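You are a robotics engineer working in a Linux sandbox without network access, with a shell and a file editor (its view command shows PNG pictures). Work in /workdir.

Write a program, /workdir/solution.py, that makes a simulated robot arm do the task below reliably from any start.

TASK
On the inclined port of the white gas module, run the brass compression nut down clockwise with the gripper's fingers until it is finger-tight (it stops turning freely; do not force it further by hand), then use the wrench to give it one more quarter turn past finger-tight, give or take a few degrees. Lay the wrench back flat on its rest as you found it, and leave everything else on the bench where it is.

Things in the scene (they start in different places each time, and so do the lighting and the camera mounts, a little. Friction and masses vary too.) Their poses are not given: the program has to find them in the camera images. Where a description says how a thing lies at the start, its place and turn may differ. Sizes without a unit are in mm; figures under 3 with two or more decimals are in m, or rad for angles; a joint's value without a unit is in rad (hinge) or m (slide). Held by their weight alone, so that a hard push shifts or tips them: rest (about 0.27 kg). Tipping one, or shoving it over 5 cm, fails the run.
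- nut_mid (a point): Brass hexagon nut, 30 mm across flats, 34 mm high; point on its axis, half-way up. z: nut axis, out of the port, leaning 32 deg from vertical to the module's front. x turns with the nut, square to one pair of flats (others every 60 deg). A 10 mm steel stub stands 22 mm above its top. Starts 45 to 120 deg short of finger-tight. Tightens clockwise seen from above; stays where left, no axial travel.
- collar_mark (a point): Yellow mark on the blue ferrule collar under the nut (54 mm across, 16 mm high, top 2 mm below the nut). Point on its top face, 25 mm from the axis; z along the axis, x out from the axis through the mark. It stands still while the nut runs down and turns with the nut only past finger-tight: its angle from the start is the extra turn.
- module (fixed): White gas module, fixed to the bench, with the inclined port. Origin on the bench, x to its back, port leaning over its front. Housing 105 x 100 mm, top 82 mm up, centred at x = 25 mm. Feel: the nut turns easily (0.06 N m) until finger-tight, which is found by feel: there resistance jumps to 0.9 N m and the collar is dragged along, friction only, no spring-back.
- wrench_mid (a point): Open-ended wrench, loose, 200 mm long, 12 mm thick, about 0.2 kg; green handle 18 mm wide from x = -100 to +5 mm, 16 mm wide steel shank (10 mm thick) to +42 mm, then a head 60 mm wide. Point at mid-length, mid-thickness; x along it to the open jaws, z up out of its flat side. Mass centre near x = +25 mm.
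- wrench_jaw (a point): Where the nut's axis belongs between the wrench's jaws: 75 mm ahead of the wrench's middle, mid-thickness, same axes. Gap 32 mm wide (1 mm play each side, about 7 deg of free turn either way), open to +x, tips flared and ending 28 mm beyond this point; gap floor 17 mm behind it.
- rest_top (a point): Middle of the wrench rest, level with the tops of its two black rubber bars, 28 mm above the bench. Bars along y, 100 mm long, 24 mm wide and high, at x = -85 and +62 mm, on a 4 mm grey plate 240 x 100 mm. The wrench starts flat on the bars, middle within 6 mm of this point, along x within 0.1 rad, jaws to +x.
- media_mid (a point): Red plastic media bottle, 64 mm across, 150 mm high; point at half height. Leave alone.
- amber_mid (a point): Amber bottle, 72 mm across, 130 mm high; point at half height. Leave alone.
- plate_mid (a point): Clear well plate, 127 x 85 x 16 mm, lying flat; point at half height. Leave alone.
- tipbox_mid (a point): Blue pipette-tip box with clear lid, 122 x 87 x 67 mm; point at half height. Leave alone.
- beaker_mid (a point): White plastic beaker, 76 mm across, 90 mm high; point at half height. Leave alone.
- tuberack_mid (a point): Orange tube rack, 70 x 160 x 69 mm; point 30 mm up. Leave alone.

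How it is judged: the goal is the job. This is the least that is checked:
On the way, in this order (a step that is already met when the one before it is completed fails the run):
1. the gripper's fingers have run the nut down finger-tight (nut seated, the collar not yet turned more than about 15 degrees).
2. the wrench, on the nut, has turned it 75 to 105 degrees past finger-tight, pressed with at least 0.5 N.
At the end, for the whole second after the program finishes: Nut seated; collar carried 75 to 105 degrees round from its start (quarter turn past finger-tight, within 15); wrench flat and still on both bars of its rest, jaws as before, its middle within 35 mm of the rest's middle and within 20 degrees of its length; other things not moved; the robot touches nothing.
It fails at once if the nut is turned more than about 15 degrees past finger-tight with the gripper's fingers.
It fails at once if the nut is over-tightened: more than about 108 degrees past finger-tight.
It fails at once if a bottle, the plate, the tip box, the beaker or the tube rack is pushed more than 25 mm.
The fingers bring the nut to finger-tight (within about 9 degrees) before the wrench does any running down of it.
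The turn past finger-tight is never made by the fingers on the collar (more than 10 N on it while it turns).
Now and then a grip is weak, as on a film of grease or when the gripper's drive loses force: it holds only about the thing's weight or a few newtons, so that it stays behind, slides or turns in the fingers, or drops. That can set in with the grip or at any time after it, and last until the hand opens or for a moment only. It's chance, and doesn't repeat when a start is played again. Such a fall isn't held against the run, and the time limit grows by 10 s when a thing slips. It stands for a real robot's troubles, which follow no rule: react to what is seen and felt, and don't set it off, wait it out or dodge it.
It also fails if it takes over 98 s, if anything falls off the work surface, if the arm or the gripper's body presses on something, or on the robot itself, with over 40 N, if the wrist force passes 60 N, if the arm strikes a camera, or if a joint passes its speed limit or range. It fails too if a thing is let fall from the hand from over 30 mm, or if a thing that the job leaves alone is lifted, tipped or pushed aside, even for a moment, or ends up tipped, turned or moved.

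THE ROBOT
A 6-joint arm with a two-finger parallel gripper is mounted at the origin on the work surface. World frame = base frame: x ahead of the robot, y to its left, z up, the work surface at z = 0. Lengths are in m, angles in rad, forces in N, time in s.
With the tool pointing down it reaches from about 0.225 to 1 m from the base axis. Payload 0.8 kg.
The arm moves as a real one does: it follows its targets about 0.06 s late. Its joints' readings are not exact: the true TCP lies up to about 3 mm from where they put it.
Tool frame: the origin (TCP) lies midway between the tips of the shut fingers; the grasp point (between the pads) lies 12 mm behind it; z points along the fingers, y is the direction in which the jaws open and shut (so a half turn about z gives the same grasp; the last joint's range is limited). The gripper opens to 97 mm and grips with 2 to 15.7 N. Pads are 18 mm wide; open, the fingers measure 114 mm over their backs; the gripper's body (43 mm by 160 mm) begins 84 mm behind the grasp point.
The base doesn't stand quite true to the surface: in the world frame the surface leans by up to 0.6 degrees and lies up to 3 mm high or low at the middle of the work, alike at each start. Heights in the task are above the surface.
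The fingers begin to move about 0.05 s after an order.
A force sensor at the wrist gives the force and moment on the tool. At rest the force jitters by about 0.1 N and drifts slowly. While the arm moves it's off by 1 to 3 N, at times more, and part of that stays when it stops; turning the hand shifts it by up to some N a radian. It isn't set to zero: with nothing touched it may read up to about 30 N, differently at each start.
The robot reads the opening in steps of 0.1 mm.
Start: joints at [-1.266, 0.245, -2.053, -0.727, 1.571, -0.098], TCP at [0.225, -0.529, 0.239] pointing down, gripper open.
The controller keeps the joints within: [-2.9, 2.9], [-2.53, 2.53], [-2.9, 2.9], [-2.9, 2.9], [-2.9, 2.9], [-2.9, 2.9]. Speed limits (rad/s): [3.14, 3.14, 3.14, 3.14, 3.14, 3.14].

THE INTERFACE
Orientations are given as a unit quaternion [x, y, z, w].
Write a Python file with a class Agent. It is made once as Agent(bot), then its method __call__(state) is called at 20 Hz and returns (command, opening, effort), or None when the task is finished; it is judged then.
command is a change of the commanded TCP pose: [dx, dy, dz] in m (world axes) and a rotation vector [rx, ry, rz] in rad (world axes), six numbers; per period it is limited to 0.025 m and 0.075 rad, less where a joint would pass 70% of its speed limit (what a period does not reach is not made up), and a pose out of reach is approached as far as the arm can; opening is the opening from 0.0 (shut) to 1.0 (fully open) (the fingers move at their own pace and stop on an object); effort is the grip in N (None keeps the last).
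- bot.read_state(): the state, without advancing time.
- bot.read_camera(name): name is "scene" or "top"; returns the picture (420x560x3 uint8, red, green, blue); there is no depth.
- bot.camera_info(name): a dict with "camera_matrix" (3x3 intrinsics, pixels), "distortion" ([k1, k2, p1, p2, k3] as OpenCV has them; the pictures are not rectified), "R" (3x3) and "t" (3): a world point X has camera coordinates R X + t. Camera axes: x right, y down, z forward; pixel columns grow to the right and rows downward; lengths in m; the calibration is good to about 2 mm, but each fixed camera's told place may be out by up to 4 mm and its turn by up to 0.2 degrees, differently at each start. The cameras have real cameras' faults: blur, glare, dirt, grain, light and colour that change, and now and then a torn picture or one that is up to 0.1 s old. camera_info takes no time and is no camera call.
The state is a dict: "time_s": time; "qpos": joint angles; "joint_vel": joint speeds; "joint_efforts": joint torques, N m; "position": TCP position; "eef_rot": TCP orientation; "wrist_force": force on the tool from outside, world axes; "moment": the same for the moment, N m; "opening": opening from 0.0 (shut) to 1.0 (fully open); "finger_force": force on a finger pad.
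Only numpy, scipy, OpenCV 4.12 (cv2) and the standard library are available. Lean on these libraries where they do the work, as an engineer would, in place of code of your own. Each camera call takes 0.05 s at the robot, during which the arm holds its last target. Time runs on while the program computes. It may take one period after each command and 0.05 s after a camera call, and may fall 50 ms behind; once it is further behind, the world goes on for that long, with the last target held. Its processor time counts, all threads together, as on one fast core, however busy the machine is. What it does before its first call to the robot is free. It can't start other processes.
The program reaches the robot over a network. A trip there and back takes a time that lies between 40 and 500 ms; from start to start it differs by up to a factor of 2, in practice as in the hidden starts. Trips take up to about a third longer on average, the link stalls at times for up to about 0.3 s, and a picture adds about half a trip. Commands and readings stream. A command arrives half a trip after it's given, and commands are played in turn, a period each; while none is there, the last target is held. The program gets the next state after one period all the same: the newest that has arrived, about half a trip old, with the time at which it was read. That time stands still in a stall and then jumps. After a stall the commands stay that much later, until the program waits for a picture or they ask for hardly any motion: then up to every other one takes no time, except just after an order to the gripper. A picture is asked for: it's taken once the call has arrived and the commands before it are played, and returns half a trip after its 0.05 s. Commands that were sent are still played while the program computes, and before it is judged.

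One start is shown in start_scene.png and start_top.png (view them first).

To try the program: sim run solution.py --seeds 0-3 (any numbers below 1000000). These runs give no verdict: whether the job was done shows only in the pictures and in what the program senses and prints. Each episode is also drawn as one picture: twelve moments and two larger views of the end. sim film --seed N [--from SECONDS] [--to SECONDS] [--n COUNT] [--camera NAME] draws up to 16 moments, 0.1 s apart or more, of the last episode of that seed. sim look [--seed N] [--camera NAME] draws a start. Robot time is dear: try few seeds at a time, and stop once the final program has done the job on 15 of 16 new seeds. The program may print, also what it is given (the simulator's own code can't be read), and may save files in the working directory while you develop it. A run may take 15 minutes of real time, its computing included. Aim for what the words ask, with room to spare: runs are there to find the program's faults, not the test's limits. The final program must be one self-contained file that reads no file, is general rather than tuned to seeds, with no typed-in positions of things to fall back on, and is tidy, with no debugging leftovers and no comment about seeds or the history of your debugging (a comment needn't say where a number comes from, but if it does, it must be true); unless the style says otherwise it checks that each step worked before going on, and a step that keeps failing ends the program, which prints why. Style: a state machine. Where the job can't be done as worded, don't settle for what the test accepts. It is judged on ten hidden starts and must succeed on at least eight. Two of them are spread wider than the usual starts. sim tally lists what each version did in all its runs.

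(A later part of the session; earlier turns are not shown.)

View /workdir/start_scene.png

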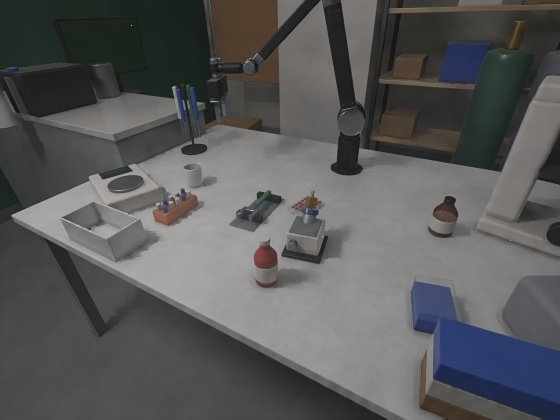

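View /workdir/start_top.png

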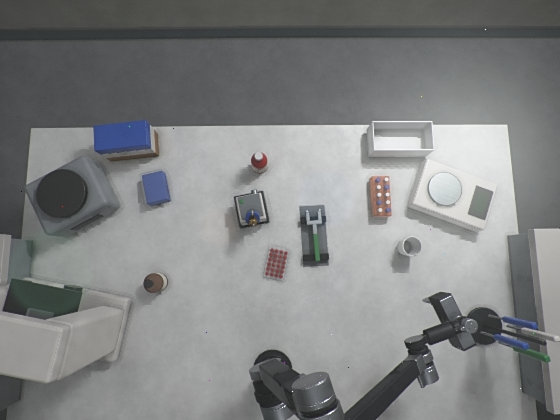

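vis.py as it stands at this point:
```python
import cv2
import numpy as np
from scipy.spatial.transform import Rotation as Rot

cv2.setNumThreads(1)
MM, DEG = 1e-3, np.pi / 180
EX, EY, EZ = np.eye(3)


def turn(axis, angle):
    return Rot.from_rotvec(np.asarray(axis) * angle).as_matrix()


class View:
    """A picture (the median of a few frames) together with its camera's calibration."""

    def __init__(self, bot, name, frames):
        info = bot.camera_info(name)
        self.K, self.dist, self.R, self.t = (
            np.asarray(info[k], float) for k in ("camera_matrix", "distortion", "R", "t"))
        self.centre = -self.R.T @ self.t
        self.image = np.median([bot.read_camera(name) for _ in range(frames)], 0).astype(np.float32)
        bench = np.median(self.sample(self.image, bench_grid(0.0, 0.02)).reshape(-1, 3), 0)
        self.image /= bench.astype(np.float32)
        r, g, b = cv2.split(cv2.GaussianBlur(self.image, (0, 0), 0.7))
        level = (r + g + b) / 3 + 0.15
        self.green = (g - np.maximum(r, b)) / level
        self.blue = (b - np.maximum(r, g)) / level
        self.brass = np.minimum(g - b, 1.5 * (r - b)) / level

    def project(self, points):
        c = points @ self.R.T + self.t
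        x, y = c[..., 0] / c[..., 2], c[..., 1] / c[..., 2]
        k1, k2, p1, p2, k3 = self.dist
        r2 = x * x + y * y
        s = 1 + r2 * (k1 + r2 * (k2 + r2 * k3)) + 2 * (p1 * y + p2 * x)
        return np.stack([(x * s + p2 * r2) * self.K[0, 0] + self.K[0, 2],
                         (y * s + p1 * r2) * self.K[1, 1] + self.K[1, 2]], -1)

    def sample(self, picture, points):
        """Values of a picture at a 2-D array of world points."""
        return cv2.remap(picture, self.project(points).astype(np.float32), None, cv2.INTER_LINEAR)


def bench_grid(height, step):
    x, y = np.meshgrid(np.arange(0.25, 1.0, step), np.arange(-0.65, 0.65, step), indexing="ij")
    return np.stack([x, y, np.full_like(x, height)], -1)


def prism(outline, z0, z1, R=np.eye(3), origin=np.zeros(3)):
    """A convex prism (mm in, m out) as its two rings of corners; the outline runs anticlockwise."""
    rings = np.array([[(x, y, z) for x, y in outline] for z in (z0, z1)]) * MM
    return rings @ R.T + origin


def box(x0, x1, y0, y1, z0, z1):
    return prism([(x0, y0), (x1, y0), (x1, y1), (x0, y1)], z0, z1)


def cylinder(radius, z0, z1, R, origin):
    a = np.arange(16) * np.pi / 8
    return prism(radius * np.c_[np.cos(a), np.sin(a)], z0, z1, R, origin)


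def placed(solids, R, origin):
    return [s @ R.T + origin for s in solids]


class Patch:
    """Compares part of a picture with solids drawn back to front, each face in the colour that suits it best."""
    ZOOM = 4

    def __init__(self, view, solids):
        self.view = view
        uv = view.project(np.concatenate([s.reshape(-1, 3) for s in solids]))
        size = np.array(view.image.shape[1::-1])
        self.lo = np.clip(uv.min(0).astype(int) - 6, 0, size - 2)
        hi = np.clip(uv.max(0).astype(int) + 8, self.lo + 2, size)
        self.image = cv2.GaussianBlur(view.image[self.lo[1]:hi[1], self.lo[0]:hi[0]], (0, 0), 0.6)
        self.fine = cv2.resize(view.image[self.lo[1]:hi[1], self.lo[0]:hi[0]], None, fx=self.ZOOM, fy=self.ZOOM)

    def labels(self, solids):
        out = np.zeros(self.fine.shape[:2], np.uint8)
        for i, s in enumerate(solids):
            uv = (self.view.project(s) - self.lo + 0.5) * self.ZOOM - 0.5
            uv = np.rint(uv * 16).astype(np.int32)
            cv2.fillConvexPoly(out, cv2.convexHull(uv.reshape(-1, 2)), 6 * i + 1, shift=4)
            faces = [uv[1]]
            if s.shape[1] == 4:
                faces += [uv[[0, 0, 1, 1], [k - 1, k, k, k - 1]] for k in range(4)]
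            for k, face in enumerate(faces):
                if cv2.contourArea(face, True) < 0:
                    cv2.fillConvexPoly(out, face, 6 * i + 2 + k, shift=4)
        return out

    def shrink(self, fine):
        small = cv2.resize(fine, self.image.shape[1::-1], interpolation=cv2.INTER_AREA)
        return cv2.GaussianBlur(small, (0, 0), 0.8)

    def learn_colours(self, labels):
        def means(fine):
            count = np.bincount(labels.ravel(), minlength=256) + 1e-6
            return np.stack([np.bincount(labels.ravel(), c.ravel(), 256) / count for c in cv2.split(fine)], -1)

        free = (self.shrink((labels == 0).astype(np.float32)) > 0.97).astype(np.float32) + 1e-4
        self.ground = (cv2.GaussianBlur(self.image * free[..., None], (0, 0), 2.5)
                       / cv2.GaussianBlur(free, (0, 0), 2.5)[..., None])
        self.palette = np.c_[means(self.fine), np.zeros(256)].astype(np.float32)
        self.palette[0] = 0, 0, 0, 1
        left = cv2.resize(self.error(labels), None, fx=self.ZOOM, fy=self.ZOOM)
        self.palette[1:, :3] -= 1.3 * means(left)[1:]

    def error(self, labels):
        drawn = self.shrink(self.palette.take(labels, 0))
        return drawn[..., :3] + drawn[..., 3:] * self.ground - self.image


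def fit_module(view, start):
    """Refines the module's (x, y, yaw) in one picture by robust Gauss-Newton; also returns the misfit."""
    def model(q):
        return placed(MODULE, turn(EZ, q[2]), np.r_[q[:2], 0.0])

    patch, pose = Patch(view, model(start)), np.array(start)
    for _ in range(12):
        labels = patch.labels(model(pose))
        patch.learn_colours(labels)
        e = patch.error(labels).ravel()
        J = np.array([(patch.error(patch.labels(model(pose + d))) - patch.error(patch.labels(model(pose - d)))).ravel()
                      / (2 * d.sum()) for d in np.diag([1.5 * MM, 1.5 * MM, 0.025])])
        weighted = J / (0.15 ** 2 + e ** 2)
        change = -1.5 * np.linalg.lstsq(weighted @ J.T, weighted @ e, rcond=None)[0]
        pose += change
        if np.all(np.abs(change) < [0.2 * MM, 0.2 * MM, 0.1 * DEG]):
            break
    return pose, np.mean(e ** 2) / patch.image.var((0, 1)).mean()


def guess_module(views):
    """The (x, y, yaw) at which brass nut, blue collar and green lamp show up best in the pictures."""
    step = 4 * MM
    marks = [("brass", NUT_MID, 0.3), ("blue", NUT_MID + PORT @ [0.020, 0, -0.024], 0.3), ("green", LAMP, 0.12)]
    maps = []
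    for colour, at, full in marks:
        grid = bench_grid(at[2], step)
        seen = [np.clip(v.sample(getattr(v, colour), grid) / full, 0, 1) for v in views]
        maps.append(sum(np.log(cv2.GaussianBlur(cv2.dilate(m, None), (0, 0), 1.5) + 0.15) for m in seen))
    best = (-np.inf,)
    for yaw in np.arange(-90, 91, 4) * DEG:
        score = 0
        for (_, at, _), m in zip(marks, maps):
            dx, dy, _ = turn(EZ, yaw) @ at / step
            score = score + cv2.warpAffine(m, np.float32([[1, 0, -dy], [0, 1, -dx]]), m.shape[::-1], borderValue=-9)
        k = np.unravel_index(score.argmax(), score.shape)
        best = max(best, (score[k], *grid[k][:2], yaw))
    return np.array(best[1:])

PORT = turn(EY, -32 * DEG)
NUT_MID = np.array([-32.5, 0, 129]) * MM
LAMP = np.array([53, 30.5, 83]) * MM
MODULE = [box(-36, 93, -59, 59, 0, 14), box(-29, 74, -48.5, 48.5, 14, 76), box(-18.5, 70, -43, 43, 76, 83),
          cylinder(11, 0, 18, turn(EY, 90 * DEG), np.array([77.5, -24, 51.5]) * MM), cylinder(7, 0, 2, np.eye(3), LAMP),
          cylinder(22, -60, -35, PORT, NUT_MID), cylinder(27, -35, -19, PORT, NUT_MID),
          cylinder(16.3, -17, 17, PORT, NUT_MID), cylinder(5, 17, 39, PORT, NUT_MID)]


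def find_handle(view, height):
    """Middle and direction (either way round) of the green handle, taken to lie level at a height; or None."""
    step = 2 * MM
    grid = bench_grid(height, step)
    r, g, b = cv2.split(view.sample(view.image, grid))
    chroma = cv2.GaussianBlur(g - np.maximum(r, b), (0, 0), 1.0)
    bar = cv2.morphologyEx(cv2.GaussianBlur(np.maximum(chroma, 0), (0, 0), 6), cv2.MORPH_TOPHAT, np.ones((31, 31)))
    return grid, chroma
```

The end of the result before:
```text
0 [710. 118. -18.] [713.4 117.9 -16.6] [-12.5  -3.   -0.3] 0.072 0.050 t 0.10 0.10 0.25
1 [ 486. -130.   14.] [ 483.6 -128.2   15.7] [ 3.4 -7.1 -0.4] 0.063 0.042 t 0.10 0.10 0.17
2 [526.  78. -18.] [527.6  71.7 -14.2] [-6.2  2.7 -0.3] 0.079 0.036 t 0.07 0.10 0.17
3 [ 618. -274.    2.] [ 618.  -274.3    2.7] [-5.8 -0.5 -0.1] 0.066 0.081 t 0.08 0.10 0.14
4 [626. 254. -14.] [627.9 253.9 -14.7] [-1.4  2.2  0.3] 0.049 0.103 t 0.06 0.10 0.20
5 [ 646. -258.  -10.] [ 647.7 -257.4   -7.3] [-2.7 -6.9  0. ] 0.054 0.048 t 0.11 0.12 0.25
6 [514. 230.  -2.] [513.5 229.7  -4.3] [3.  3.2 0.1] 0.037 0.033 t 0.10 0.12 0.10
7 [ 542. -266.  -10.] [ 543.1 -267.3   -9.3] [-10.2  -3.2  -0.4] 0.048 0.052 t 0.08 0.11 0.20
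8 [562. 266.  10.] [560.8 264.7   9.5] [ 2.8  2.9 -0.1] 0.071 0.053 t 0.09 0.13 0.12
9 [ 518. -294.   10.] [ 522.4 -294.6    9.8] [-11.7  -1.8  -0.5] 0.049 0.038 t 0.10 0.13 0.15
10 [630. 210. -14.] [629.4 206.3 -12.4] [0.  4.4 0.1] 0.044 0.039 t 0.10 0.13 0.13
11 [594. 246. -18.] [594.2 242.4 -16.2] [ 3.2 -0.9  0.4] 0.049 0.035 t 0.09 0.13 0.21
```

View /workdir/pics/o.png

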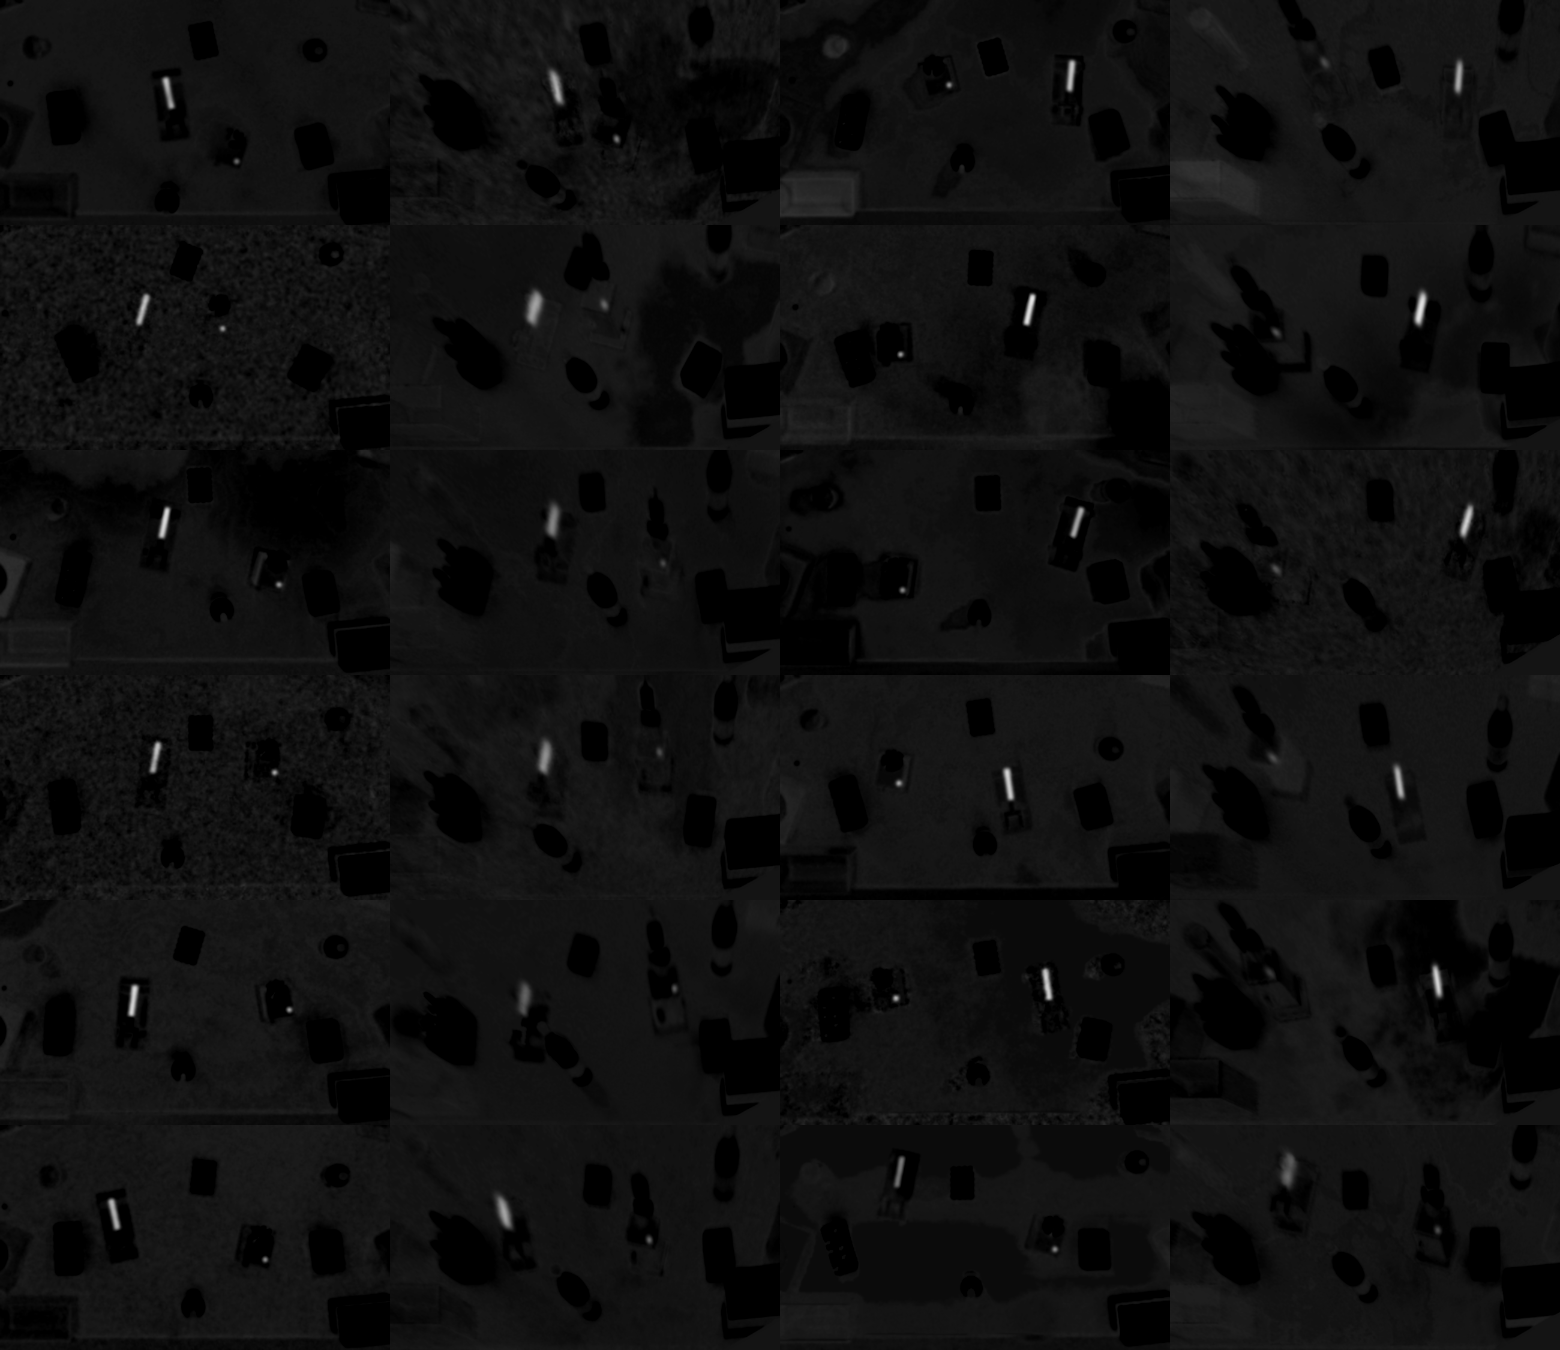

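```bash
cd /workdir; python3 - <<'E'
s=open('vis.py').read()
s=s[:s.index('def find_handle')]
s=s.replace('''    def sample(self''','''    def at_height(self, pixels, height):
        """World points at a height that are seen at the pixels."""
        xy = cv2.undistortPoints(np.reshape(pixels, (-1, 1, 2)), self.K, self.dist)[:, 0]
        rays = np.c_[xy, np.ones(len(xy))] @ self.R
        return self.centre + rays * (height - self.centre[2]) / rays[:, 2:]

    def sample(self''')
s=s.replace("from scipy.spatial","from scipy.optimize import least_squares\nfrom scipy.spatial")
s+='''def handle_ends(view, region):
    """Pixels of the two ends of the strongest green bar within the outline of some world points; or None."""
    r, g, b = cv2.split(cv2.GaussianBlur(view.image, (0, 0), 0.8))
    chroma = cv2.morphologyEx(np.maximum(g - np.maximum(r, b), 0), cv2.MORPH_TOPHAT, np.ones((19, 19)))
    outline = cv2.convexHull(view.project(region.reshape(-1, 3)).astype(np.int32))
    inside = cv2.fillConvexPoly(np.zeros_like(chroma), outline, 1.0)
    strength = cv2.GaussianBlur(chroma, (0, 0), 5) * chroma * inside
    peak = np.unravel_index(strength.argmax(), strength.shape)
    labels = cv2.connectedComponents((chroma > 0.42 * chroma[peak]).astype(np.uint8))[1]
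    pixels = np.argwhere(labels == labels[peak])[:, ::-1]
    if chroma[peak] < 0.05 or len(pixels) < 35:
        return None
    spread, axes = np.linalg.eigh(np.cov(pixels.T))
    return pixels.mean(0) + np.outer([-1, 1], axes[:, 1]) * np.sqrt(3 * (spread[1] - 0.5 * spread[0]))


def triangulate(views, pixels, height):
    """The point seen at one pixel in each view and known to lie at about a height."""
    def errors(p):
        return np.concatenate([v.project(p) - uv for v, uv in zip(views, pixels)] + [[(p[2] - height) / (2.5 * MM)]])
    return least_squares(errors, views[0].at_height(pixels[0], height)[0]).x
'''
open('vis.py','w').write(s)
E
cat > exp_body.py <<'E'
import pickle,time
class Agent:
    def __init__(s,bot):
        s.bot=bot; s.gen=s.run(); s.log=[]; s.op=0.7; s.ef=6; s.tag=''; s.p=None
    def __call__(s,st):
        s.st=st
        if s.p is None: s.p=st['position'].copy(); s.R=Rot.from_quat(st['eef_rot']).as_matrix()
        s.p0,s.R0=s.p,s.R
        try: next(s.gen)
        except StopIteration:
            pickle.dump(s.log,open('/workdir/data/exp.pkl','wb')); return None
        s.log.append((s.tag,st,s.p,s.R,s.op))
        return np.r_[s.p-s.p0,Rot.from_matrix(s.R@s.R0.T).as_rotvec()],s.op,s.ef
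    def wait(s,t):
        for _ in range(round(t*20)): yield
    def move(s,p,R,v=.3,w=1.):
        p0,R0=s.p,s.R; rv=Rot.from_matrix(R@R0.T).as_rotvec()
        n=int(max(np.linalg.norm(p-p0)/v,np.linalg.norm(rv)/w,.2)*1.5*20)
        for i in range(1,n+1):
            u=i/n;u=u*u*(3-2*u); s.p=p0+(p-p0)*u; s.R=turn(rv,u)@R0; yield
    def run(s):
        V=[View(s.bot,c,3) for c in('top','scene')]
        g=guess_module(V); r=[fit_module(v,g)[0] for v in V]
        yaw=(r[0][2]+r[1][2])/2
        nut=triangulate(V,[v.project(np.r_[q[:2],0]+turn(EZ,q[2])@NUT_MID) for v,q in zip(V,r)],NUT_MID[2])
        e=V[0].at_height(handle_ends(V[0],bench_grid(.03,.05)),.037); e=e[np.argsort(e[:,0])]
        print(nut,yaw,e,np.linalg.norm(e[1]-e[0]))
        N=turn(EZ,yaw)@PORT; a=N[:,2]; FL=np.diag([1.,-1,-1])
        T=lambda th:N@turn(EZ,th)@FL
        th=70*DEG
        s.tag='go'; yield from s.move(nut+a*.09,T(th))
        yield from s.move(nut-a*.006,T(th),.12); s.tag='settle';yield from s.wait(.8)
        F0=s.st['wrist_force'];M0=s.st['moment']
        s.tag='close'; s.op=0; yield from s.wait(1.5)
        s.tag='centre'
        def adm():
            y=s.R[:,1]; s.p=s.p+y*np.clip((s.st['wrist_force']-F0)@y*2e-5,-3e-4,3e-4)
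        for i in range(30): adm(); yield
        s.tag='turn'
        for i in range(130):
            th-=1.25*DEG; s.R=T(th); adm(); yield
            if (s.st['moment']-M0)@a>.25 or (i>35 and s.st['opening']*97>33): break
        s.tag='hold'; yield from s.wait(.5)
        s.tag='back'
        for i in range(25):
            th+=.6*DEG; s.R=T(th); adm(); yield
        s.op=.7; s.tag='open';yield from s.wait(.8)
        s.tag='go'; yield from s.move(nut+a*.1,T(th))
        d=e[1]-e[0]; d/=np.linalg.norm(d); W=turn(EZ,np.arctan2(d[1],d[0]))@FL
        for x in (23,-8):
            g=e.mean(0)+d*(47.5+x)*MM; g[2]=.022
            s.tag='go';s.op=.5;yield from s.move(g+EZ*.17,W); yield from s.move(g,W,.2)
            s.tag='settle';yield from s.wait(.5)
            s.tag='grip';s.op=0;s.ef=15.7; yield from s.wait(1)
            s.tag='lift';yield from s.move(g+EZ*.17,W,.2); yield from s.wait(.7)
            s.tag='down';yield from s.move(g+EZ*.01,W,.2); s.tag='touch'
            F0=s.st['wrist_force']
            for i in range(40):
                s.p=s.p-EZ*.0005; yield
                if (s.st['wrist_force']-F0)[2]>10: break
            s.tag='open';s.op=.5;yield from s.wait(.6)
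        yield from s.move(g+EZ*.1,W)
E
cat vis.py exp_body.py > exp.py; time sim run exp.py --seeds 2
cat > sh.py <<'E'
import pickle,sys,numpy as np
from scipy.spatial.transform import Rotation as Rot
L=pickle.load(open('data/exp.pkl','rb'));F0=M0=0
f=lambda v,n=1:' '.join(f'{x:{n+4}.{n}f}' for x in v)
for i,(tag,st,p,R,op) in enumerate(L):
    if tag=='settle' and L[i+1][0]!=tag: F0=st['wrist_force'];M0=st['moment']
    if i%(12 if tag=='go' else 3): continue
    Rm=Rot.from_quat(st['eef_rot']).as_matrix()
    print(f"{tag:6s}{st['time_s']:6.2f} e",f((p-st['position'])@R*1e3),'|',f(Rot.from_matrix(Rm.T@R).as_rotvec()*57.3),'F',f((st['wrist_force']-F0)@R),'M',f((st['moment']-M0)@R,3),'o %.1f f %.1f q6 %.1f'%(st['opening']*97,st['finger_force'],st['qpos'][5]*57.3))
E
python3 sh.py
```

```text
seed 2: ran (35.83 s, 0.11 s of it while the program computed)
  peaks (forces smoothed over 0.04 s; joint_speed as a share of its limit): {'wrist_N': 25.03, 'joint_speed': 0.38}
  printed:
    [0.49431311 0.08188474 0.12968752] -0.2492844546018007 [[ 0.48244117 -0.16146345  0.037     ]
     [ 0.57840128 -0.18848262  0.037     ]] 0.09969141299116481
seed 2 drawn, picture: /workdir/pics/film_13_2.png
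1 run
go      0.00 e  -0.3  -0.3   0.0 |  -0.0   0.0  -0.1 F   1.9   1.1   8.9 M   0.144  -0.004  -0.031 o 97.1 f 0.0 q6 -5.6
go      1.69 e -19.7 -27.4   0.8 |  -0.3   1.8  -5.9 F   1.5   1.6   9.5 M   0.149   0.002  -0.025 o 67.9 f 0.0 q6 -9.6
go      2.30 e  -8.4 -51.6  -3.0 |  -0.5   2.8  -9.3 F  -0.1   0.9   9.2 M   0.173  -0.031   0.007 o 67.9 f 0.0 q6 -22.5
go      2.90 e  22.8 -52.7  -2.7 |  -0.4   3.0 -10.3 F  -3.7  -1.4   8.9 M   0.248  -0.047   0.050 o 67.9 f 0.0 q6 -33.6
go      3.48 e  42.1 -33.8   4.4 |  -0.1   2.5  -9.6 F  -3.7  -2.6   7.8 M   0.298  -0.023   0.075 o 67.9 f 0.0 q6 -39.1
go      4.09 e  24.9  -6.1   6.1 |  -0.2   1.2  -4.3 F  -3.7  -3.0   8.2 M   0.323  -0.025   0.061 o 67.9 f 0.0 q6 -45.9
go      4.70 e  -0.7  -0.3  17.2 |   0.1  -0.2   0.1 F  -3.9  -3.1   7.1 M   0.311  -0.054   0.056 o 67.9 f 0.0 q6 -48.8
go      5.29 e  -0.7  -0.3  32.1 |   0.1  -0.2   0.1 F  -3.2  -4.4   7.8 M   0.321  -0.059   0.057 o 67.9 f 0.0 q6 -50.3
settle  5.59 e  -0.5  -0.0  11.1 |   0.0  -0.1   0.1 F  -3.3  -4.4   7.5 M   0.330  -0.047   0.055 o 67.9 f 0.0 q6 -51.1
settle  5.74 e  -0.1  -0.2   2.0 |  -0.0  -0.1   0.1 F  -3.5  -3.3   7.8 M   0.321  -0.050   0.061 o 67.9 f 0.0 q6 -51.3
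settle  5.90 e   0.1  -0.5   0.2 |  -0.0  -0.1   0.0 F  -3.6  -3.8   7.3 M   0.314  -0.049   0.058 o 67.9 f 0.0 q6 -51.3
settle  6.04 e   0.2  -0.5   0.1 |  -0.0  -0.1   0.0 F  -3.4  -3.6   7.5 M   0.315  -0.044   0.059 o 67.9 f 0.0 q6 -51.3
settle  6.20 e   0.2  -0.5   0.1 |  -0.0  -0.1   0.0 F  -3.3  -3.5   7.6 M   0.317  -0.046   0.059 o 67.9 f 0.0 q6 -51.3
settle  6.35 e   0.2  -0.6   0.1 |  -0.0  -0.1   0.0 F   0.0   0.0   0.0 M   0.000   0.000   0.000 o 67.9 f 0.0 q6 -51.3
close   6.49 e   0.2  -0.6   0.1 |  -0.0  -0.1   0.0 F  -0.1   0.2  -0.1 M  -0.012   0.013   0.003 o 67.9 f 0.0 q6 -51.3
close   6.65 e   0.2  -0.6   0.1 |  -0.0  -0.1   0.0 F  -0.3   0.1   0.3 M  -0.011   0.014  -0.002 o 56.5 f 0.0 q6 -51.3
close   6.79 e   0.2  -0.6   0.1 |  -0.0  -0.1   0.0 F  -0.0  -0.0   0.2 M  -0.013   0.001  -0.011 o 35.9 f 0.0 q6 -51.3
close   6.95 e  -0.2   0.2   0.1 |  -0.2  -0.2   0.0 F  -1.9  -7.0  -2.5 M   1.277  -0.336  -0.040 o 30.8 f 5.9 q6 -51.3
close   7.09 e  -0.2   0.2   0.1 |  -0.2  -0.2   0.0 F  -1.9  -7.0  -2.6 M   1.270  -0.336  -0.039 o 30.8 f 5.9 q6 -51.3
close   7.25 e  -0.2   0.2   0.1 |  -0.2  -0.2   0.0 F  -2.1  -7.2  -2.6 M   1.275  -0.343  -0.044 o 30.8 f 5.9 q6 -51.3
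close   7.39 e  -0.2   0.2   0.1 |  -0.2  -0.2   0.0 F  -2.0  -7.0  -3.0 M   1.272  -0.341  -0.047 o 30.8 f 5.9 q6 -51.3
close   7.54 e  -0.2   0.2   0.1 |  -0.2  -0.2   0.0 F  -1.9  -7.0  -2.7 M   1.284  -0.344  -0.043 o 30.8 f 5.9 q6 -51.3
close   7.69 e  -0.2   0.2   0.1 |  -0.2  -0.2   0.0 F  -1.9  -7.0  -3.2 M   1.267  -0.341  -0.034 o 30.8 f 5.9 q6 -51.3
close   7.85 e  -0.2   0.2   0.1 |  -0.2  -0.2   0.0 F  -1.8  -7.0  -2.8 M   1.271  -0.343  -0.041 o 30.8 f 5.9 q6 -51.3
centre  8.00 e  -0.2  -0.2   0.1 |  -0.2  -0.2   0.0 F  -1.9  -6.8  -2.6 M   1.273  -0.334  -0.038 o 30.8 f 5.9 q6 -51.3
centre  8.14 e  -0.2  -0.6   0.1 |  -0.2  -0.2   0.0 F  -1.8  -7.0  -2.9 M   1.271  -0.340  -0.045 o 30.8 f 5.9 q6 -51.3
centre  8.30 e  -0.2  -1.0   0.1 |  -0.2  -0.2   0.0 F  -1.8  -6.9  -3.0 M   1.278  -0.338  -0.036 o 30.8 f 5.9 q6 -51.3
centre  8.44 e  -0.2  -1.5   0.1 |  -0.2  -0.2   0.0 F  -2.0  -6.8  -2.7 M   1.265  -0.350  -0.049 o 30.8 f 5.9 q6 -51.3
centre  8.59 e  -0.2  -1.9   0.1 |  -0.2  -0.2   0.0 F  -2.2  -7.3  -1.6 M   1.351  -0.389  -0.042 o 30.8 f 5.9 q6 -51.3
centre  8.75 e  -0.3  -2.4   0.1 |  -0.2  -0.3   0.0 F  -2.0  -8.1  -0.3 M   1.457  -0.334  -0.031 o 30.8 f 5.9 q6 -51.3
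centre  8.90 e  -0.4  -3.0   0.2 |  -0.2  -0.3   0.0 F  -1.3  -8.6   1.5 M   1.553  -0.250  -0.035 o 30.7 f 6.0 q6 -51.3
centre  9.04 e  -0.4  -3.4   0.3 |  -0.1  -0.3   0.0 F  -0.8  -7.6   4.2 M   1.408  -0.121  -0.037 o 30.7 f 6.0 q6 -51.3
centre  9.19 e  -0.4  -3.9   0.3 |  -0.1  -0.3  -0.1 F  -0.2  -6.9   2.7 M   1.273  -0.019  -0.038 o 30.7 f 6.0 q6 -51.3
centre  9.34 e  -0.3  -4.2   0.3 |  -0.0  -0.4  -0.1 F   0.7  -5.7   4.6 M   1.014   0.141  -0.042 o 30.7 f 6.0 q6 -51.2
turn    9.50 e  -0.6  -4.2   0.3 |   0.2  -0.3   3.6 F   1.0  -1.5   6.6 M   0.302   0.239  -0.059 o 30.7 f 6.0 q6 -51.1
turn    9.62 e  -0.8  -4.1   0.3 |   0.3  -0.2   5.6 F   1.3   1.2   7.8 M  -0.228   0.318  -0.075 o 30.7 f 6.0 q6 -49.3
turn    9.80 e  -1.1  -4.1   0.4 |   0.4  -0.2   6.1 F   2.3   2.7   9.2 M  -0.442   0.505  -0.084 o 30.7 f 6.0 q6 -46.1
turn    9.95 e  -1.4  -4.1   0.4 |   0.4  -0.2   6.8 F   3.0   3.3   9.9 M  -0.571   0.644  -0.080 o 30.7 f 6.1 q6 -43.0
turn   10.10 e  -1.6  -3.9   0.5 |   0.4  -0.3   6.9 F   4.0   4.7  11.2 M  -0.750   0.838  -0.081 o 30.7 f 6.1 q6 -39.3
turn   10.25 e  -1.9  -3.8   0.5 |   0.5  -0.3   6.9 F   3.9   6.0  10.1 M  -0.893   0.915  -0.073 o 30.7 f 6.1 q6 -35.6
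turn   10.39 e  -2.1  -3.5   0.6 |   0.5  -0.3   7.1 F   5.0   6.1   9.0 M  -1.012   1.010  -0.082 o 30.7 f 6.1 q6 -32.1
turn   10.55 e  -2.3  -3.2   0.6 |   0.6  -0.3   6.9 F   5.7   6.9   9.6 M  -1.123   1.120  -0.089 o 30.7 f 6.0 q6 -28.1
turn   10.70 e  -2.4  -2.9   0.6 |   0.6  -0.3   6.9 F   6.1   7.2   8.6 M  -1.254   1.069  -0.088 o 30.6 f 6.0 q6 -24.4
turn   10.85 e  -2.5  -2.5   0.6 |   0.7  -0.4   7.0 F   4.6   8.8   8.3 M  -1.374   0.992  -0.085 o 30.5 f 6.0 q6 -20.7
turn   10.98 e  -2.5  -2.1   0.6 |   0.7  -0.4   7.4 F   4.7   9.1   8.6 M  -1.483   0.929  -0.077 o 30.3 f 6.0 q6 -17.4
turn   11.14 e  -2.6  -1.7   0.6 |   0.7  -0.4   7.3 F   4.4   8.5   7.8 M  -1.423   0.960  -0.082 o 30.3 f 6.0 q6 -13.5
turn   11.30 e  -2.7  -1.4   0.5 |   0.7  -0.5   7.1 F   5.2   7.1   5.1 M  -1.142   1.028  -0.086 o 30.2 f 6.0 q6 -9.6
turn   11.45 e  -2.8  -1.1   0.5 |   0.7  -0.5   7.1 F   5.2   6.3   3.5 M  -0.952   1.057  -0.067 o 30.2 f 6.0 q6 -5.9
turn   11.60 e  -2.9  -0.8   0.4 |   0.6  -0.5   7.1 F   4.8   5.5   2.2 M  -0.884   1.001  -0.075 o 30.2 f 6.0 q6 -2.2
turn   11.75 e  -3.1  -0.5   0.4 |   0.6  -0.6   7.1 F   5.2   5.1   0.5 M  -0.829   0.916  -0.079 o 30.2 f 6.0 q6 1.5
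turn   11.88 e  -3.1  -0.2   0.4 |   0.5  -0.6   7.6 F   4.3   5.5  -0.3 M  -0.801   0.839  -0.064 o 30.2 f 6.0 q6 4.8
turn   12.05 e  -3.2   0.0   0.4 |   0.5  -0.7   7.2 F   3.6   5.0  -1.9 M  -0.781   0.674  -0.067 o 30.2 f 6.0 q6 8.9
turn   12.20 e  -3.2   0.3   0.4 |   0.5  -0.7   7.2 F   4.3   4.8  -1.2 M  -0.710   0.812  -0.075 o 30.2 f 6.0 q6 12.6
turn   12.34 e  -3.4   0.5   0.4 |   0.4  -0.7   7.5 F   5.5   3.8  -0.4 M  -0.577   1.011  -0.231 o 30.6 f 6.2 q6 16.0
hold   12.49 e  -3.6   0.5   0.4 |   0.4  -0.8   5.0 F   5.8   4.0   0.4 M  -0.514   1.085  -0.267 o 31.4 f 6.5 q6 19.8
hold   12.64 e  -3.9   0.3   0.4 |   0.4  -0.8   1.2 F   6.4   4.0  -0.7 M  -0.545   1.249  -0.281 o 32.0 f 6.8 q6 23.5
hold   12.79 e  -3.9   0.2   0.4 |   0.4  -0.8   0.2 F   6.0   3.8  -0.1 M  -0.551   1.187  -0.246 o 32.3 f 6.8 q6 24.4
back   12.95 e  -3.9   0.2   0.4 |   0.4  -0.8  -0.4 F   6.3   3.9  -0.1 M  -0.560   1.186  -0.255 o 32.3 f 6.8 q6 24.4
back   13.09 e  -4.0   0.3   0.4 |   0.4  -0.8  -2.2 F   5.8   3.8  -0.3 M  -0.603   1.160  -0.260 o 32.3 f 6.8 q6 24.4
back   13.25 e  -3.7   0.5   0.5 |   0.4  -0.8  -2.3 F   4.9   3.5  -0.5 M  -0.610   0.990  -0.033 o 32.0 f 6.1 q6 22.8
back   13.40 e  -3.2   0.7   0.4 |   0.2  -0.7  -2.3 F   5.4   3.5  -0.4 M  -0.496   1.035  -0.030 o 31.6 f 6.1 q6 20.9
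back   13.55 e  -2.6   0.8   0.4 |   0.0  -0.5  -2.4 F   6.6   1.6  -1.6 M  -0.249   1.329  -0.040 o 31.4 f 6.1 q6 19.1
back   13.70 e  -2.2   0.8   0.4 |  -0.0  -0.4  -2.4 F   6.1   0.9  -1.6 M  -0.063   1.180  -0.016 o 31.0 f 6.0 q6 17.3
back   13.85 e  -1.8   0.8   0.4 |  -0.1  -0.4  -2.3 F   6.0   0.7  -0.8 M   0.017   1.132  -0.005 o 30.6 f 6.0 q6 15.5
back   14.00 e  -1.3   0.7   0.4 |  -0.1  -0.3  -2.3 F   5.8  -1.0  -1.7 M   0.271   1.195   0.022 o 30.2 f 6.0 q6 13.7
back   14.15 e  -1.1   0.5   0.4 |  -0.2  -0.3  -2.4 F   6.7  -1.9  -2.3 M   0.335   1.225   0.070 o 30.1 f 6.0 q6 11.9
open   14.30 e  -1.1   0.5   0.4 |  -0.2  -0.3  -0.6 F   6.6  -2.7  -2.4 M   0.406   1.227   0.068 o 30.1 f 6.0 q6 10.1
open   14.45 e   2.3   0.1  -0.2 |  -0.1   0.3   0.1 F  -0.1   0.1   0.7 M   0.063   0.090   0.012 o 40.4 f 0.0 q6 9.5
open   14.60 e   2.4  -0.1  -0.2 |  -0.1   0.3   0.1 F   0.3  -0.1   0.5 M   0.051   0.117   0.002 o 61.9 f 0.0 q6 9.5
open   14.75 e   2.3  -0.6  -0.2 |   0.0   0.3   0.1 F   0.3   0.2   1.0 M   0.068   0.113   0.008 o 67.6 f 0.0 q6 9.5
open   14.89 e   1.7  -0.8   0.3 |   0.0   0.2   0.1 F  -0.0  -0.1   0.4 M   0.065   0.104   0.002 o 67.9 f 0.0 q6 9.5
go     15.49 e  -3.6  -3.6 -25.3 |   0.2  -0.5  -0.3 F   0.0   0.1  -0.9 M   0.060   0.103   0.006 o 67.9 f 0.0 q6 11.9
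go     16.09 e  35.4  44.7  14.9 |   0.5  -5.0   2.0 F  -0.3  -1.2  -0.4 M   0.075   0.133  -0.011 o 48.5 f 0.0 q6 7.1
go     16.70 e  35.4  36.0   7.2 |   0.4  -4.8   1.5 F  -0.4   0.4   0.0 M   0.052   0.275  -0.026 o 48.5 f 0.0 q6 -4.4
go     17.29 e   1.8   1.4  18.7 |  -0.0  -0.2   0.1 F   0.9   0.2   0.5 M   0.049   0.368  -0.026 o 48.5 f 0.0 q6 -7.4
go     17.90 e  -2.7  -0.3  59.8 |   0.0  -0.4   0.0 F   0.1   0.7   0.0 M   0.075   0.339  -0.038 o 48.5 f 0.0 q6 -7.4
settle 18.33 e  -2.1  -0.2  19.7 |  -0.0  -0.2   0.0 F   0.9   0.1   0.8 M   0.075   0.334  -0.034 o 48.5 f 0.0 q6 -7.4
settle 18.50 e  -1.0  -0.1   2.8 |  -0.0  -0.1   0.0 F   0.3  -0.9   1.1 M   0.088   0.330  -0.031 o 48.5 f 0.0 q6 -7.4
settle 18.65 e  -0.6  -0.1   0.1 |   0.0  -0.1   0.0 F   0.3  -0.1   0.4 M   0.074   0.337  -0.030 o 48.5 f 0.0 q6 -7.4
settle 18.78 e  -0.6  -0.2   0.1 |   0.0  -0.1   0.0 F   0.0   0.0   0.0 M   0.000   0.000   0.000 o 48.5 f 0.0 q6 -7.4
grip   18.94 e  -0.1  -0.6  -0.1 |  -0.0  -0.0  -0.0 F  -0.1  -0.1   0.1 M  -0.004   0.005   0.006 o 48.5 f 0.0 q6 -7.4
grip   18.97 e   0.0  -0.6  -0.2 |  -0.0  -0.0  -0.0 F  -0.2  -0.4   0.2 M   0.007   0.001   0.006 o 48.5 f 0.0 q6 -7.4
grip   19.25 e   0.3  -1.0  -0.3 |   0.0  -0.0  -0.0 F  -0.1  -1.4   0.3 M   0.212   0.022   0.035 o 15.9 f 16.1 q6 -7.4
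grip   19.38 e   0.3  -1.0  -0.3 |   0.1   0.0  -0.0 F   0.1  -0.3   0.5 M   0.087   0.018   0.009 o 15.9 f 15.7 q6 -7.5
grip   19.55 e   0.3  -1.0  -0.3 |   0.1   0.0  -0.0 F  -0.2  -0.4   0.3 M   0.112   0.010   0.010 o 15.9 f 15.7 q6 -7.5
grip   19.70 e   0.3  -1.0  -0.3 |   0.1   0.0  -0.0 F  -0.0  -0.4   0.5 M   0.108   0.009   0.011 o 15.9 f 15.7 q6 -7.5
lift   19.85 e   0.3  -1.0  -1.1 |   0.1  -0.0  -0.0 F  -0.6  -0.4   0.6 M   0.113  -0.077   0.008 o 15.9 f 15.7 q6 -7.5
lift   20.00 e   0.3  -1.1 -11.8 |   0.1  -0.0  -0.0 F  -0.2   0.3   2.5 M   0.014  -0.030   0.002 o 15.9 f 15.7 q6 -7.5
lift   20.15 e   0.8  -1.0 -25.8 |   0.1   0.0  -0.0 F   0.1   0.2   3.2 M   0.014  -0.029   0.005 o 15.9 f 15.7 q6 -7.5
lift   20.30 e   0.8  -1.0 -34.7 |   0.1   0.0  -0.0 F  -0.1   0.5   2.6 M   0.013  -0.022   0.008 o 15.9 f 15.7 q6 -7.5
lift   20.43 e   2.3  -0.8 -43.0 |   0.1   0.1  -0.0 F  -0.1   0.2   2.1 M   0.002  -0.000   0.008 o 15.9 f 15.7 q6 -7.5
lift   20.60 e   5.2  -0.4 -41.5 |   0.0   0.4  -0.0 F   0.0  -0.5   2.5 M   0.006  -0.011   0.003 o 15.9 f 15.7 q6 -7.5
lift   20.75 e   4.8  -0.5 -36.5 |   0.0   0.3  -0.0 F   0.1  -0.7   1.8 M   0.009   0.002   0.000 o 15.9 f 15.7 q6 -7.5
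lift   20.90 e   4.5  -0.5 -26.9 |   0.0   0.3  -0.0 F  -0.6   1.4   1.5 M   0.010  -0.011   0.003 o 15.9 f 15.7 q6 -7.5
lift   21.04 e   4.2  -0.5 -13.5 |   0.0   0.2  -0.0 F  -0.7  -0.6   1.3 M   0.010  -0.030   0.009 o 15.9 f 15.7 q6 -7.5
lift   21.20 e   1.9  -0.8  -0.4 |   0.1  -0.0  -0.0 F  -0.7   0.5   1.5 M   0.005  -0.009   0.015 o 15.9 f 15.7 q6 -7.5
lift   21.35 e   1.0  -0.8   0.9 |   0.0  -0.1  -0.0 F  -0.2   0.1   2.2 M   0.012  -0.023   0.004 o 15.9 f 15.7 q6 -7.5
lift   21.49 e   0.4  -0.8   1.4 |   0.0  -0.1  -0.0 F   0.1   0.4   2.3 M   0.006  -0.011   0.004 o 15.9 f 15.7 q6 -7.5
lift   21.65 e  -0.1  -0.9   1.8 |   0.0  -0.2  -0.0 F  -0.3   0.6   2.1 M   0.013  -0.015   0.008 o 15.9 f 15.7 q6 -7.5
down   21.80 e  -0.2  -0.9   2.8 |   0.0  -0.2  -0.0 F  -0.1   0.4   2.1 M   0.008  -0.024   0.016 o 15.9 f 15.7 q6 -7.5
down   21.95 e  -0.3  -0.8  13.9 |   0.0  -0.2  -0.0 F   0.1   0.3   2.2 M   0.007  -0.018   0.002 o 15.9 f 15.7 q6 -7.5
down   22.10 e  -3.2  -1.2  31.5 |   0.1  -0.6  -0.0 F  -0.2   0.4   0.9 M  -0.005  -0.023   0.009 o 15.9 f 15.7 q6 -7.5
down   22.25 e  -4.0  -1.3  39.8 |   0.1  -0.6  -0.0 F  -0.4   1.3   1.9 M  -0.003  -0.026   0.014 o 15.9 f 15.7 q6 -7.5
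down   22.39 e  -3.5  -1.3  44.4 |   0.1  -0.5  -0.0 F   0.6   0.9   1.4 M   0.010  -0.020  -0.000 o 15.9 f 15.7 q6 -7.5
down   22.55 e  -3.5  -1.3  41.5 |   0.0  -0.5  -0.0 F   0.4   0.3   2.4 M  -0.005  -0.035  -0.002 o 15.9 f 15.7 q6 -7.5
down   22.68 e  -3.4  -1.2  38.4 |   0.0  -0.4  -0.0 F  -0.0  -0.3   1.8 M  -0.003  -0.030   0.012 o 15.9 f 15.7 q6 -7.5
down   22.84 e  -3.2  -1.2  25.1 |   0.0  -0.3  -0.0 F  -0.1   0.2   2.7 M  -0.001  -0.025   0.003 o 15.9 f 15.7 q6 -7.5
touch  23.00 e  -2.4  -1.1   8.5 |   0.0  -0.2  -0.0 F  -0.6   0.9   2.1 M   0.002  -0.016   0.012 o 15.9 f 15.7 q6 -7.5
touch  23.15 e  -0.9  -0.9   2.3 |  -0.0  -0.1  -0.0 F  -0.3   0.7   2.0 M   0.002  -0.028   0.015 o 15.9 f 15.7 q6 -7.5
touch  23.30 e  -1.3  -1.0   3.9 |   0.0  -0.3  -0.0 F   0.0   0.2   1.5 M  -0.004  -0.006   0.009 o 15.9 f 15.7 q6 -7.5
touch  23.45 e  -0.8  -0.9   3.4 |   0.0  -0.2  -0.0 F  -0.1   0.6   1.8 M   0.005  -0.022   0.003 o 15.9 f 15.7 q6 -7.5
touch  23.60 e  -0.4  -0.8   2.9 |   0.0  -0.1  -0.0 F  -0.3   0.4   1.8 M   0.001  -0.026   0.009 o 15.9 f 15.7 q6 -7.5
touch  23.74 e  -0.3  -0.8   2.9 |   0.0  -0.1  -0.0 F  -0.2   0.2   1.8 M  -0.006  -0.021   0.011 o 15.9 f 15.7 q6 -7.5
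touch  23.90 e  -0.3  -0.8   2.7 |   0.0  -0.1  -0.0 F  -0.3   0.3   1.4 M  -0.002  -0.018   0.012 o 15.9 f 15.7 q6 -7.5
touch  24.04 e  -0.2  -0.8   2.8 |   0.0  -0.1  -0.0 F  -0.3   0.3   2.0 M  -0.004  -0.010   0.005 o 15.9 f 15.7 q6 -7.5
touch  24.20 e  -0.2  -0.8   2.7 |   0.0  -0.1  -0.0 F   0.1   0.4   1.6 M   0.005  -0.021   0.007 o 15.9 f 15.7 q6 -7.5
open   24.35 e  -0.5  -0.9   3.2 |   0.0  -0.2  -0.0 F  -7.5  -0.2  -9.6 M   0.127  -1.353   0.003 o 15.9 f 15.7 q6 -7.5
open   24.50 e  -0.8  -0.9   3.1 |   0.0  -0.4  -0.0 F  -2.6   0.2  -4.5 M   0.065  -0.401   0.018 o 16.1 f 2.3 q6 -7.5
open   24.64 e  -0.1  -0.6   0.9 |   0.0  -0.2  -0.0 F   0.0   0.6  -0.3 M   0.005  -0.012   0.002 o 32.0 f 0.0 q6 -7.5
open   24.80 e   0.1  -0.3   0.5 |   0.0  -0.1   0.0 F  -0.0   0.4  -0.0 M   0.006   0.003   0.010 o 47.6 f 0.0 q6 -7.5
go     25.06 e  -4.3  -0.3 -23.8 |   0.0  -0.1   0.0 F   0.1   0.7  -0.2 M   0.005  -0.002  -0.001 o 48.5 f 0.0 q6 -7.5
go     25.70 e -10.6   2.3 -58.8 |  -0.0   0.1   0.1 F  -0.5   0.5  -1.3 M   0.006   0.010   0.014 o 48.5 f 0.0 q6 -7.5
go     26.30 e  -3.9   0.2  55.7 |   0.1  -0.7   0.1 F  -0.5   0.6  -0.1 M   0.016   0.006   0.004 o 48.5 f 0.0 q6 -7.8
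go     26.90 e  -2.9  -0.2  47.1 |   0.0  -0.4  -0.0 F  -0.0   0.4   0.5 M   0.003   0.001   0.004 o 48.5 f 0.0 q6 -7.8
settle 27.03 e  -2.7  -0.2  27.2 |   0.0  -0.4  -0.0 F  -0.6   0.2   0.2 M   0.001  -0.008   0.013 o 48.5 f 0.0 q6 -7.8
settle 27.19 e  -2.0  -0.1   7.7 |   0.0  -0.3   0.0 F   0.4   0.5   1.0 M   0.002   0.000   0.001 o 48.5 f 0.0 q6 -7.8
settle 27.35 e  -0.7  -0.0   0.6 |  -0.0  -0.1   0.0 F  -0.3   0.2   0.7 M   0.006   0.003   0.010 o 48.5 f 0.0 q6 -7.8
settle 27.48 e  -0.6  -0.5   0.6 |   0.0  -0.1  -0.0 F   0.0   0.0   0.0 M   0.000   0.000   0.000 o 48.5 f 0.0 q6 -7.8
grip   27.65 e  -0.3  -0.6   0.4 |  -0.0  -0.1  -0.0 F  -0.0  -0.2  -0.0 M  -0.006  -0.010  -0.002 o 48.5 f 0.0 q6 -7.8
grip   27.80 e  -0.2  -0.6   0.4 |  -0.0  -0.1  -0.0 F   0.2  -0.3   0.1 M  -0.004  -0.010  -0.006 o 35.9 f 0.0 q6 -7.8
grip   27.95 e  -0.1  -0.7   0.4 |   0.0  -0.1  -0.0 F   0.0   0.0   0.2 M  -0.142   0.020   0.035 o 17.9 f 15.7 q6 -7.8
grip   28.10 e  -0.1  -0.7   0.4 |   0.0  -0.1  -0.0 F   0.2  -0.1  -0.0 M  -0.085   0.002   0.045 o 17.9 f 15.7 q6 -7.8
grip   28.24 e  -0.1  -0.7   0.4 |   0.0  -0.1  -0.0 F   0.0  -0.2   0.1 M  -0.087   0.006   0.038 o 17.9 f 15.7 q6 -7.8
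grip   28.36 e  -0.1  -0.7   0.4 |   0.0  -0.1  -0.0 F  -0.4  -0.3   0.7 M  -0.070  -0.080   0.026 o 17.9 f 15.7 q6 -7.8
lift   28.53 e  -0.1  -0.7  -0.4 |   0.0  -0.1  -0.0 F  -0.2  -0.2   0.5 M  -0.082  -0.083   0.038 o 17.9 f 15.7 q6 -7.8
lift   28.70 e  -0.1  -0.7 -11.3 |   0.0  -0.1  -0.0 F  -0.4   0.1   0.3 M  -0.075  -0.079   0.038 o 17.9 f 15.7 q6 -7.8
lift   28.85 e   1.7  -0.4 -27.8 |  -0.0   0.3   0.0 F   0.0  -0.8   2.7 M  -0.013  -0.130  -0.017 o 17.9 f 15.7 q6 -7.8
lift   29.00 e   1.5  -0.4 -35.0 |  -0.0   0.2   0.0 F   0.6  -0.3   2.2 M  -0.001  -0.086   0.003 o 17.9 f 15.7 q6 -7.8
lift   29.15 e   3.5  -0.1 -39.7 |  -0.0   0.3   0.0 F   0.5  -0.3   2.0 M  -0.010  -0.069  -0.005 o 17.9 f 15.7 q6 -7.8
lift   29.30 e   5.7   0.2 -40.9 |  -0.1   0.5   0.0 F   0.5   0.2   3.0 M   0.005  -0.092  -0.011 o 17.9 f 15.7 q6 -7.8
lift   29.43 e   5.3   0.1 -39.3 |  -0.1   0.4   0.0 F   0.6  -0.6   2.1 M  -0.014  -0.086  -0.009 o 17.9 f 15.7 q6 -7.8
lift   29.58 e   5.1   0.1 -31.1 |  -0.0   0.4   0.0 F   0.2  -0.2   2.3 M   0.008  -0.096  -0.010 o 17.9 f 15.7 q6 -7.8
lift   29.75 e   4.6   0.0 -13.8 |  -0.0   0.3   0.0 F  -0.7  -0.3   2.1 M   0.002  -0.092  -0.013 o 17.9 f 15.7 q6 -7.8
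lift   29.90 e   2.3  -0.3  -1.3 |  -0.0   0.0   0.0 F  -0.3  -0.1   2.1 M   0.004  -0.076  -0.003 o 17.9 f 15.7 q6 -7.8
lift   30.05 e   1.1  -0.5   0.4 |   0.0  -0.0   0.0 F   0.3  -0.1   1.8 M  -0.000  -0.095  -0.003 o 17.9 f 15.7 q6 -7.8
lift   30.20 e   0.5  -0.5   0.9 |   0.0  -0.1   0.0 F   0.2  -0.4   2.3 M  -0.005  -0.083   0.005 o 17.9 f 15.7 q6 -7.8
lift   30.35 e  -0.0  -0.6   1.3 |   0.0  -0.2   0.0 F   0.0  -0.4   1.9 M   0.001  -0.093  -0.004 o 17.9 f 15.7 q6 -7.8
down   30.49 e  -0.2  -0.6   2.3 |   0.0  -0.2   0.0 F   0.0  -0.2   2.3 M   0.000  -0.088  -0.009 o 17.9 f 15.7 q6 -7.8
down   30.63 e  -0.3  -0.6  13.4 |   0.0  -0.2   0.0 F  -0.4  -0.3   2.3 M  -0.010  -0.087   0.005 o 17.9 f 15.7 q6 -7.8
down   30.63 e  -0.3  -0.6  34.4 |   0.0  -0.2   0.0 F  -0.4  -0.3   2.3 M  -0.010  -0.087   0.005 o 17.9 f 15.7 q6 -7.8
down   30.95 e  -3.0  -1.0  57.1 |   0.1  -0.4   0.0 F   0.0  -0.1   2.3 M  -0.003  -0.113  -0.011 o 17.9 f 15.7 q6 -7.8
down   31.10 e  -3.0  -1.0  74.1 |   0.1  -0.6   0.0 F   0.1   0.1   2.2 M  -0.002  -0.105  -0.010 o 17.9 f 15.7 q6 -7.8
down   31.25 e  -1.9  -0.9  76.3 |   0.1  -0.4   0.0 F   0.5   0.1   2.2 M   0.008  -0.090  -0.014 o 17.9 f 15.7 q6 -7.8
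down   31.40 e  -1.9  -0.9  70.7 |   0.1  -0.3   0.0 F  -0.0  -0.5   2.1 M  -0.002  -0.096  -0.005 o 17.9 f 15.7 q6 -7.8
down   31.53 e  -1.8  -0.8  58.6 |   0.0  -0.3   0.0 F  -0.4   0.1   1.9 M  -0.010  -0.089  -0.004 o 17.9 f 15.7 q6 -7.8
touch  31.69 e  -1.5  -0.8  33.1 |   0.0  -0.2   0.0 F  -0.2  -0.1   2.5 M  -0.004  -0.099  -0.003 o 17.9 f 15.7 q6 -7.8
touch  31.85 e  -1.2  -0.8  12.6 |   0.0  -0.1   0.0 F   0.3  -0.7   2.9 M  -0.005  -0.085   0.001 o 17.9 f 15.7 q6 -7.8
touch  31.99 e  -0.4  -0.7   4.2 |   0.0  -0.0   0.0 F   0.2  -0.4   3.2 M  -0.004  -0.105  -0.000 o 17.9 f 15.7 q6 -7.8
touch  32.15 e  -0.9  -0.7   5.3 |   0.0  -0.2   0.0 F   0.0  -0.4   2.3 M   0.011  -0.109  -0.000 o 17.9 f 15.7 q6 -7.8
touch  32.29 e  -1.0  -0.7   5.5 |   0.0  -0.2   0.0 F   0.3  -0.4   2.3 M  -0.004  -0.093  -0.012 o 17.9 f 15.7 q6 -7.8
touch  32.45 e  -0.8  -0.7   5.0 |   0.0  -0.2   0.0 F  -0.3  -0.4   2.0 M   0.002  -0.095  -0.007 o 17.9 f 15.7 q6 -7.8
touch  32.60 e  -0.2  -0.6   4.6 |   0.0  -0.1   0.0 F  -0.1  -0.0   2.2 M   0.004  -0.097  -0.011 o 17.9 f 15.7 q6 -7.8
touch  32.74 e   0.0  -0.6   4.5 |   0.0  -0.1   0.0 F  -0.2  -0.3   2.1 M  -0.003  -0.093  -0.004 o 17.9 f 15.7 q6 -7.8
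touch  32.90 e   0.1  -0.6   4.4 |   0.0  -0.1   0.0 F  -0.1  -0.5   2.5 M  -0.016  -0.093  -0.006 o 17.9 f 15.7 q6 -7.8
touch  33.05 e   0.1  -0.6   4.4 |   0.0  -0.1   0.0 F  -0.8  -0.5   0.7 M  -0.005  -0.145   0.001 o 17.9 f 15.7 q6 -7.8
open   33.20 e  -0.4  -0.7   4.8 |   0.0  -0.2   0.0 F -10.4  -1.5 -13.4 M   0.173  -1.878  -0.015 o 17.9 f 15.7 q6 -7.8
open   33.35 e  -0.8  -0.7   4.7 |   0.1  -0.4  -0.0 F -13.6  -1.9 -20.5 M   0.280  -2.417   0.031 o 17.9 f 15.7 q6 -7.8
open   33.50 e  -1.1  -0.7   3.6 |   0.1  -0.5  -0.0 F   0.6  -0.2   0.0 M  -0.010   0.059  -0.007 o 19.0 f 0.0 q6 -7.8
open   33.65 e  -0.1  -0.5   1.0 |   0.0  -0.2  -0.0 F   0.1  -0.2   0.0 M  -0.012  -0.021  -0.007 o 37.7 f 0.0 q6 -7.8
open   33.79 e   0.3  -0.5 -10.4 |   0.0  -0.1  -0.0 F   0.1  -0.4  -0.2 M  -0.008  -0.006   0.000 o 47.8 f 0.0 q6 -7.8
open   33.93 e   0.5  -0.5 -51.9 |  -0.0  -0.1  -0.0 F   0.4  -0.0   0.2 M   0.004  -0.011  -0.007 o 48.5 f 0.0 q6 -7.8
open   34.08 e   0.8  -0.4 -93.5 |  -0.0   0.0  -0.0 F   0.5  -0.6  -0.4 M  -0.002   0.006  -0.016 o 48.5 f 0.0 q6 -7.8

real	0m57.366s
user	0m0.044s
sys	0m0.036s
```

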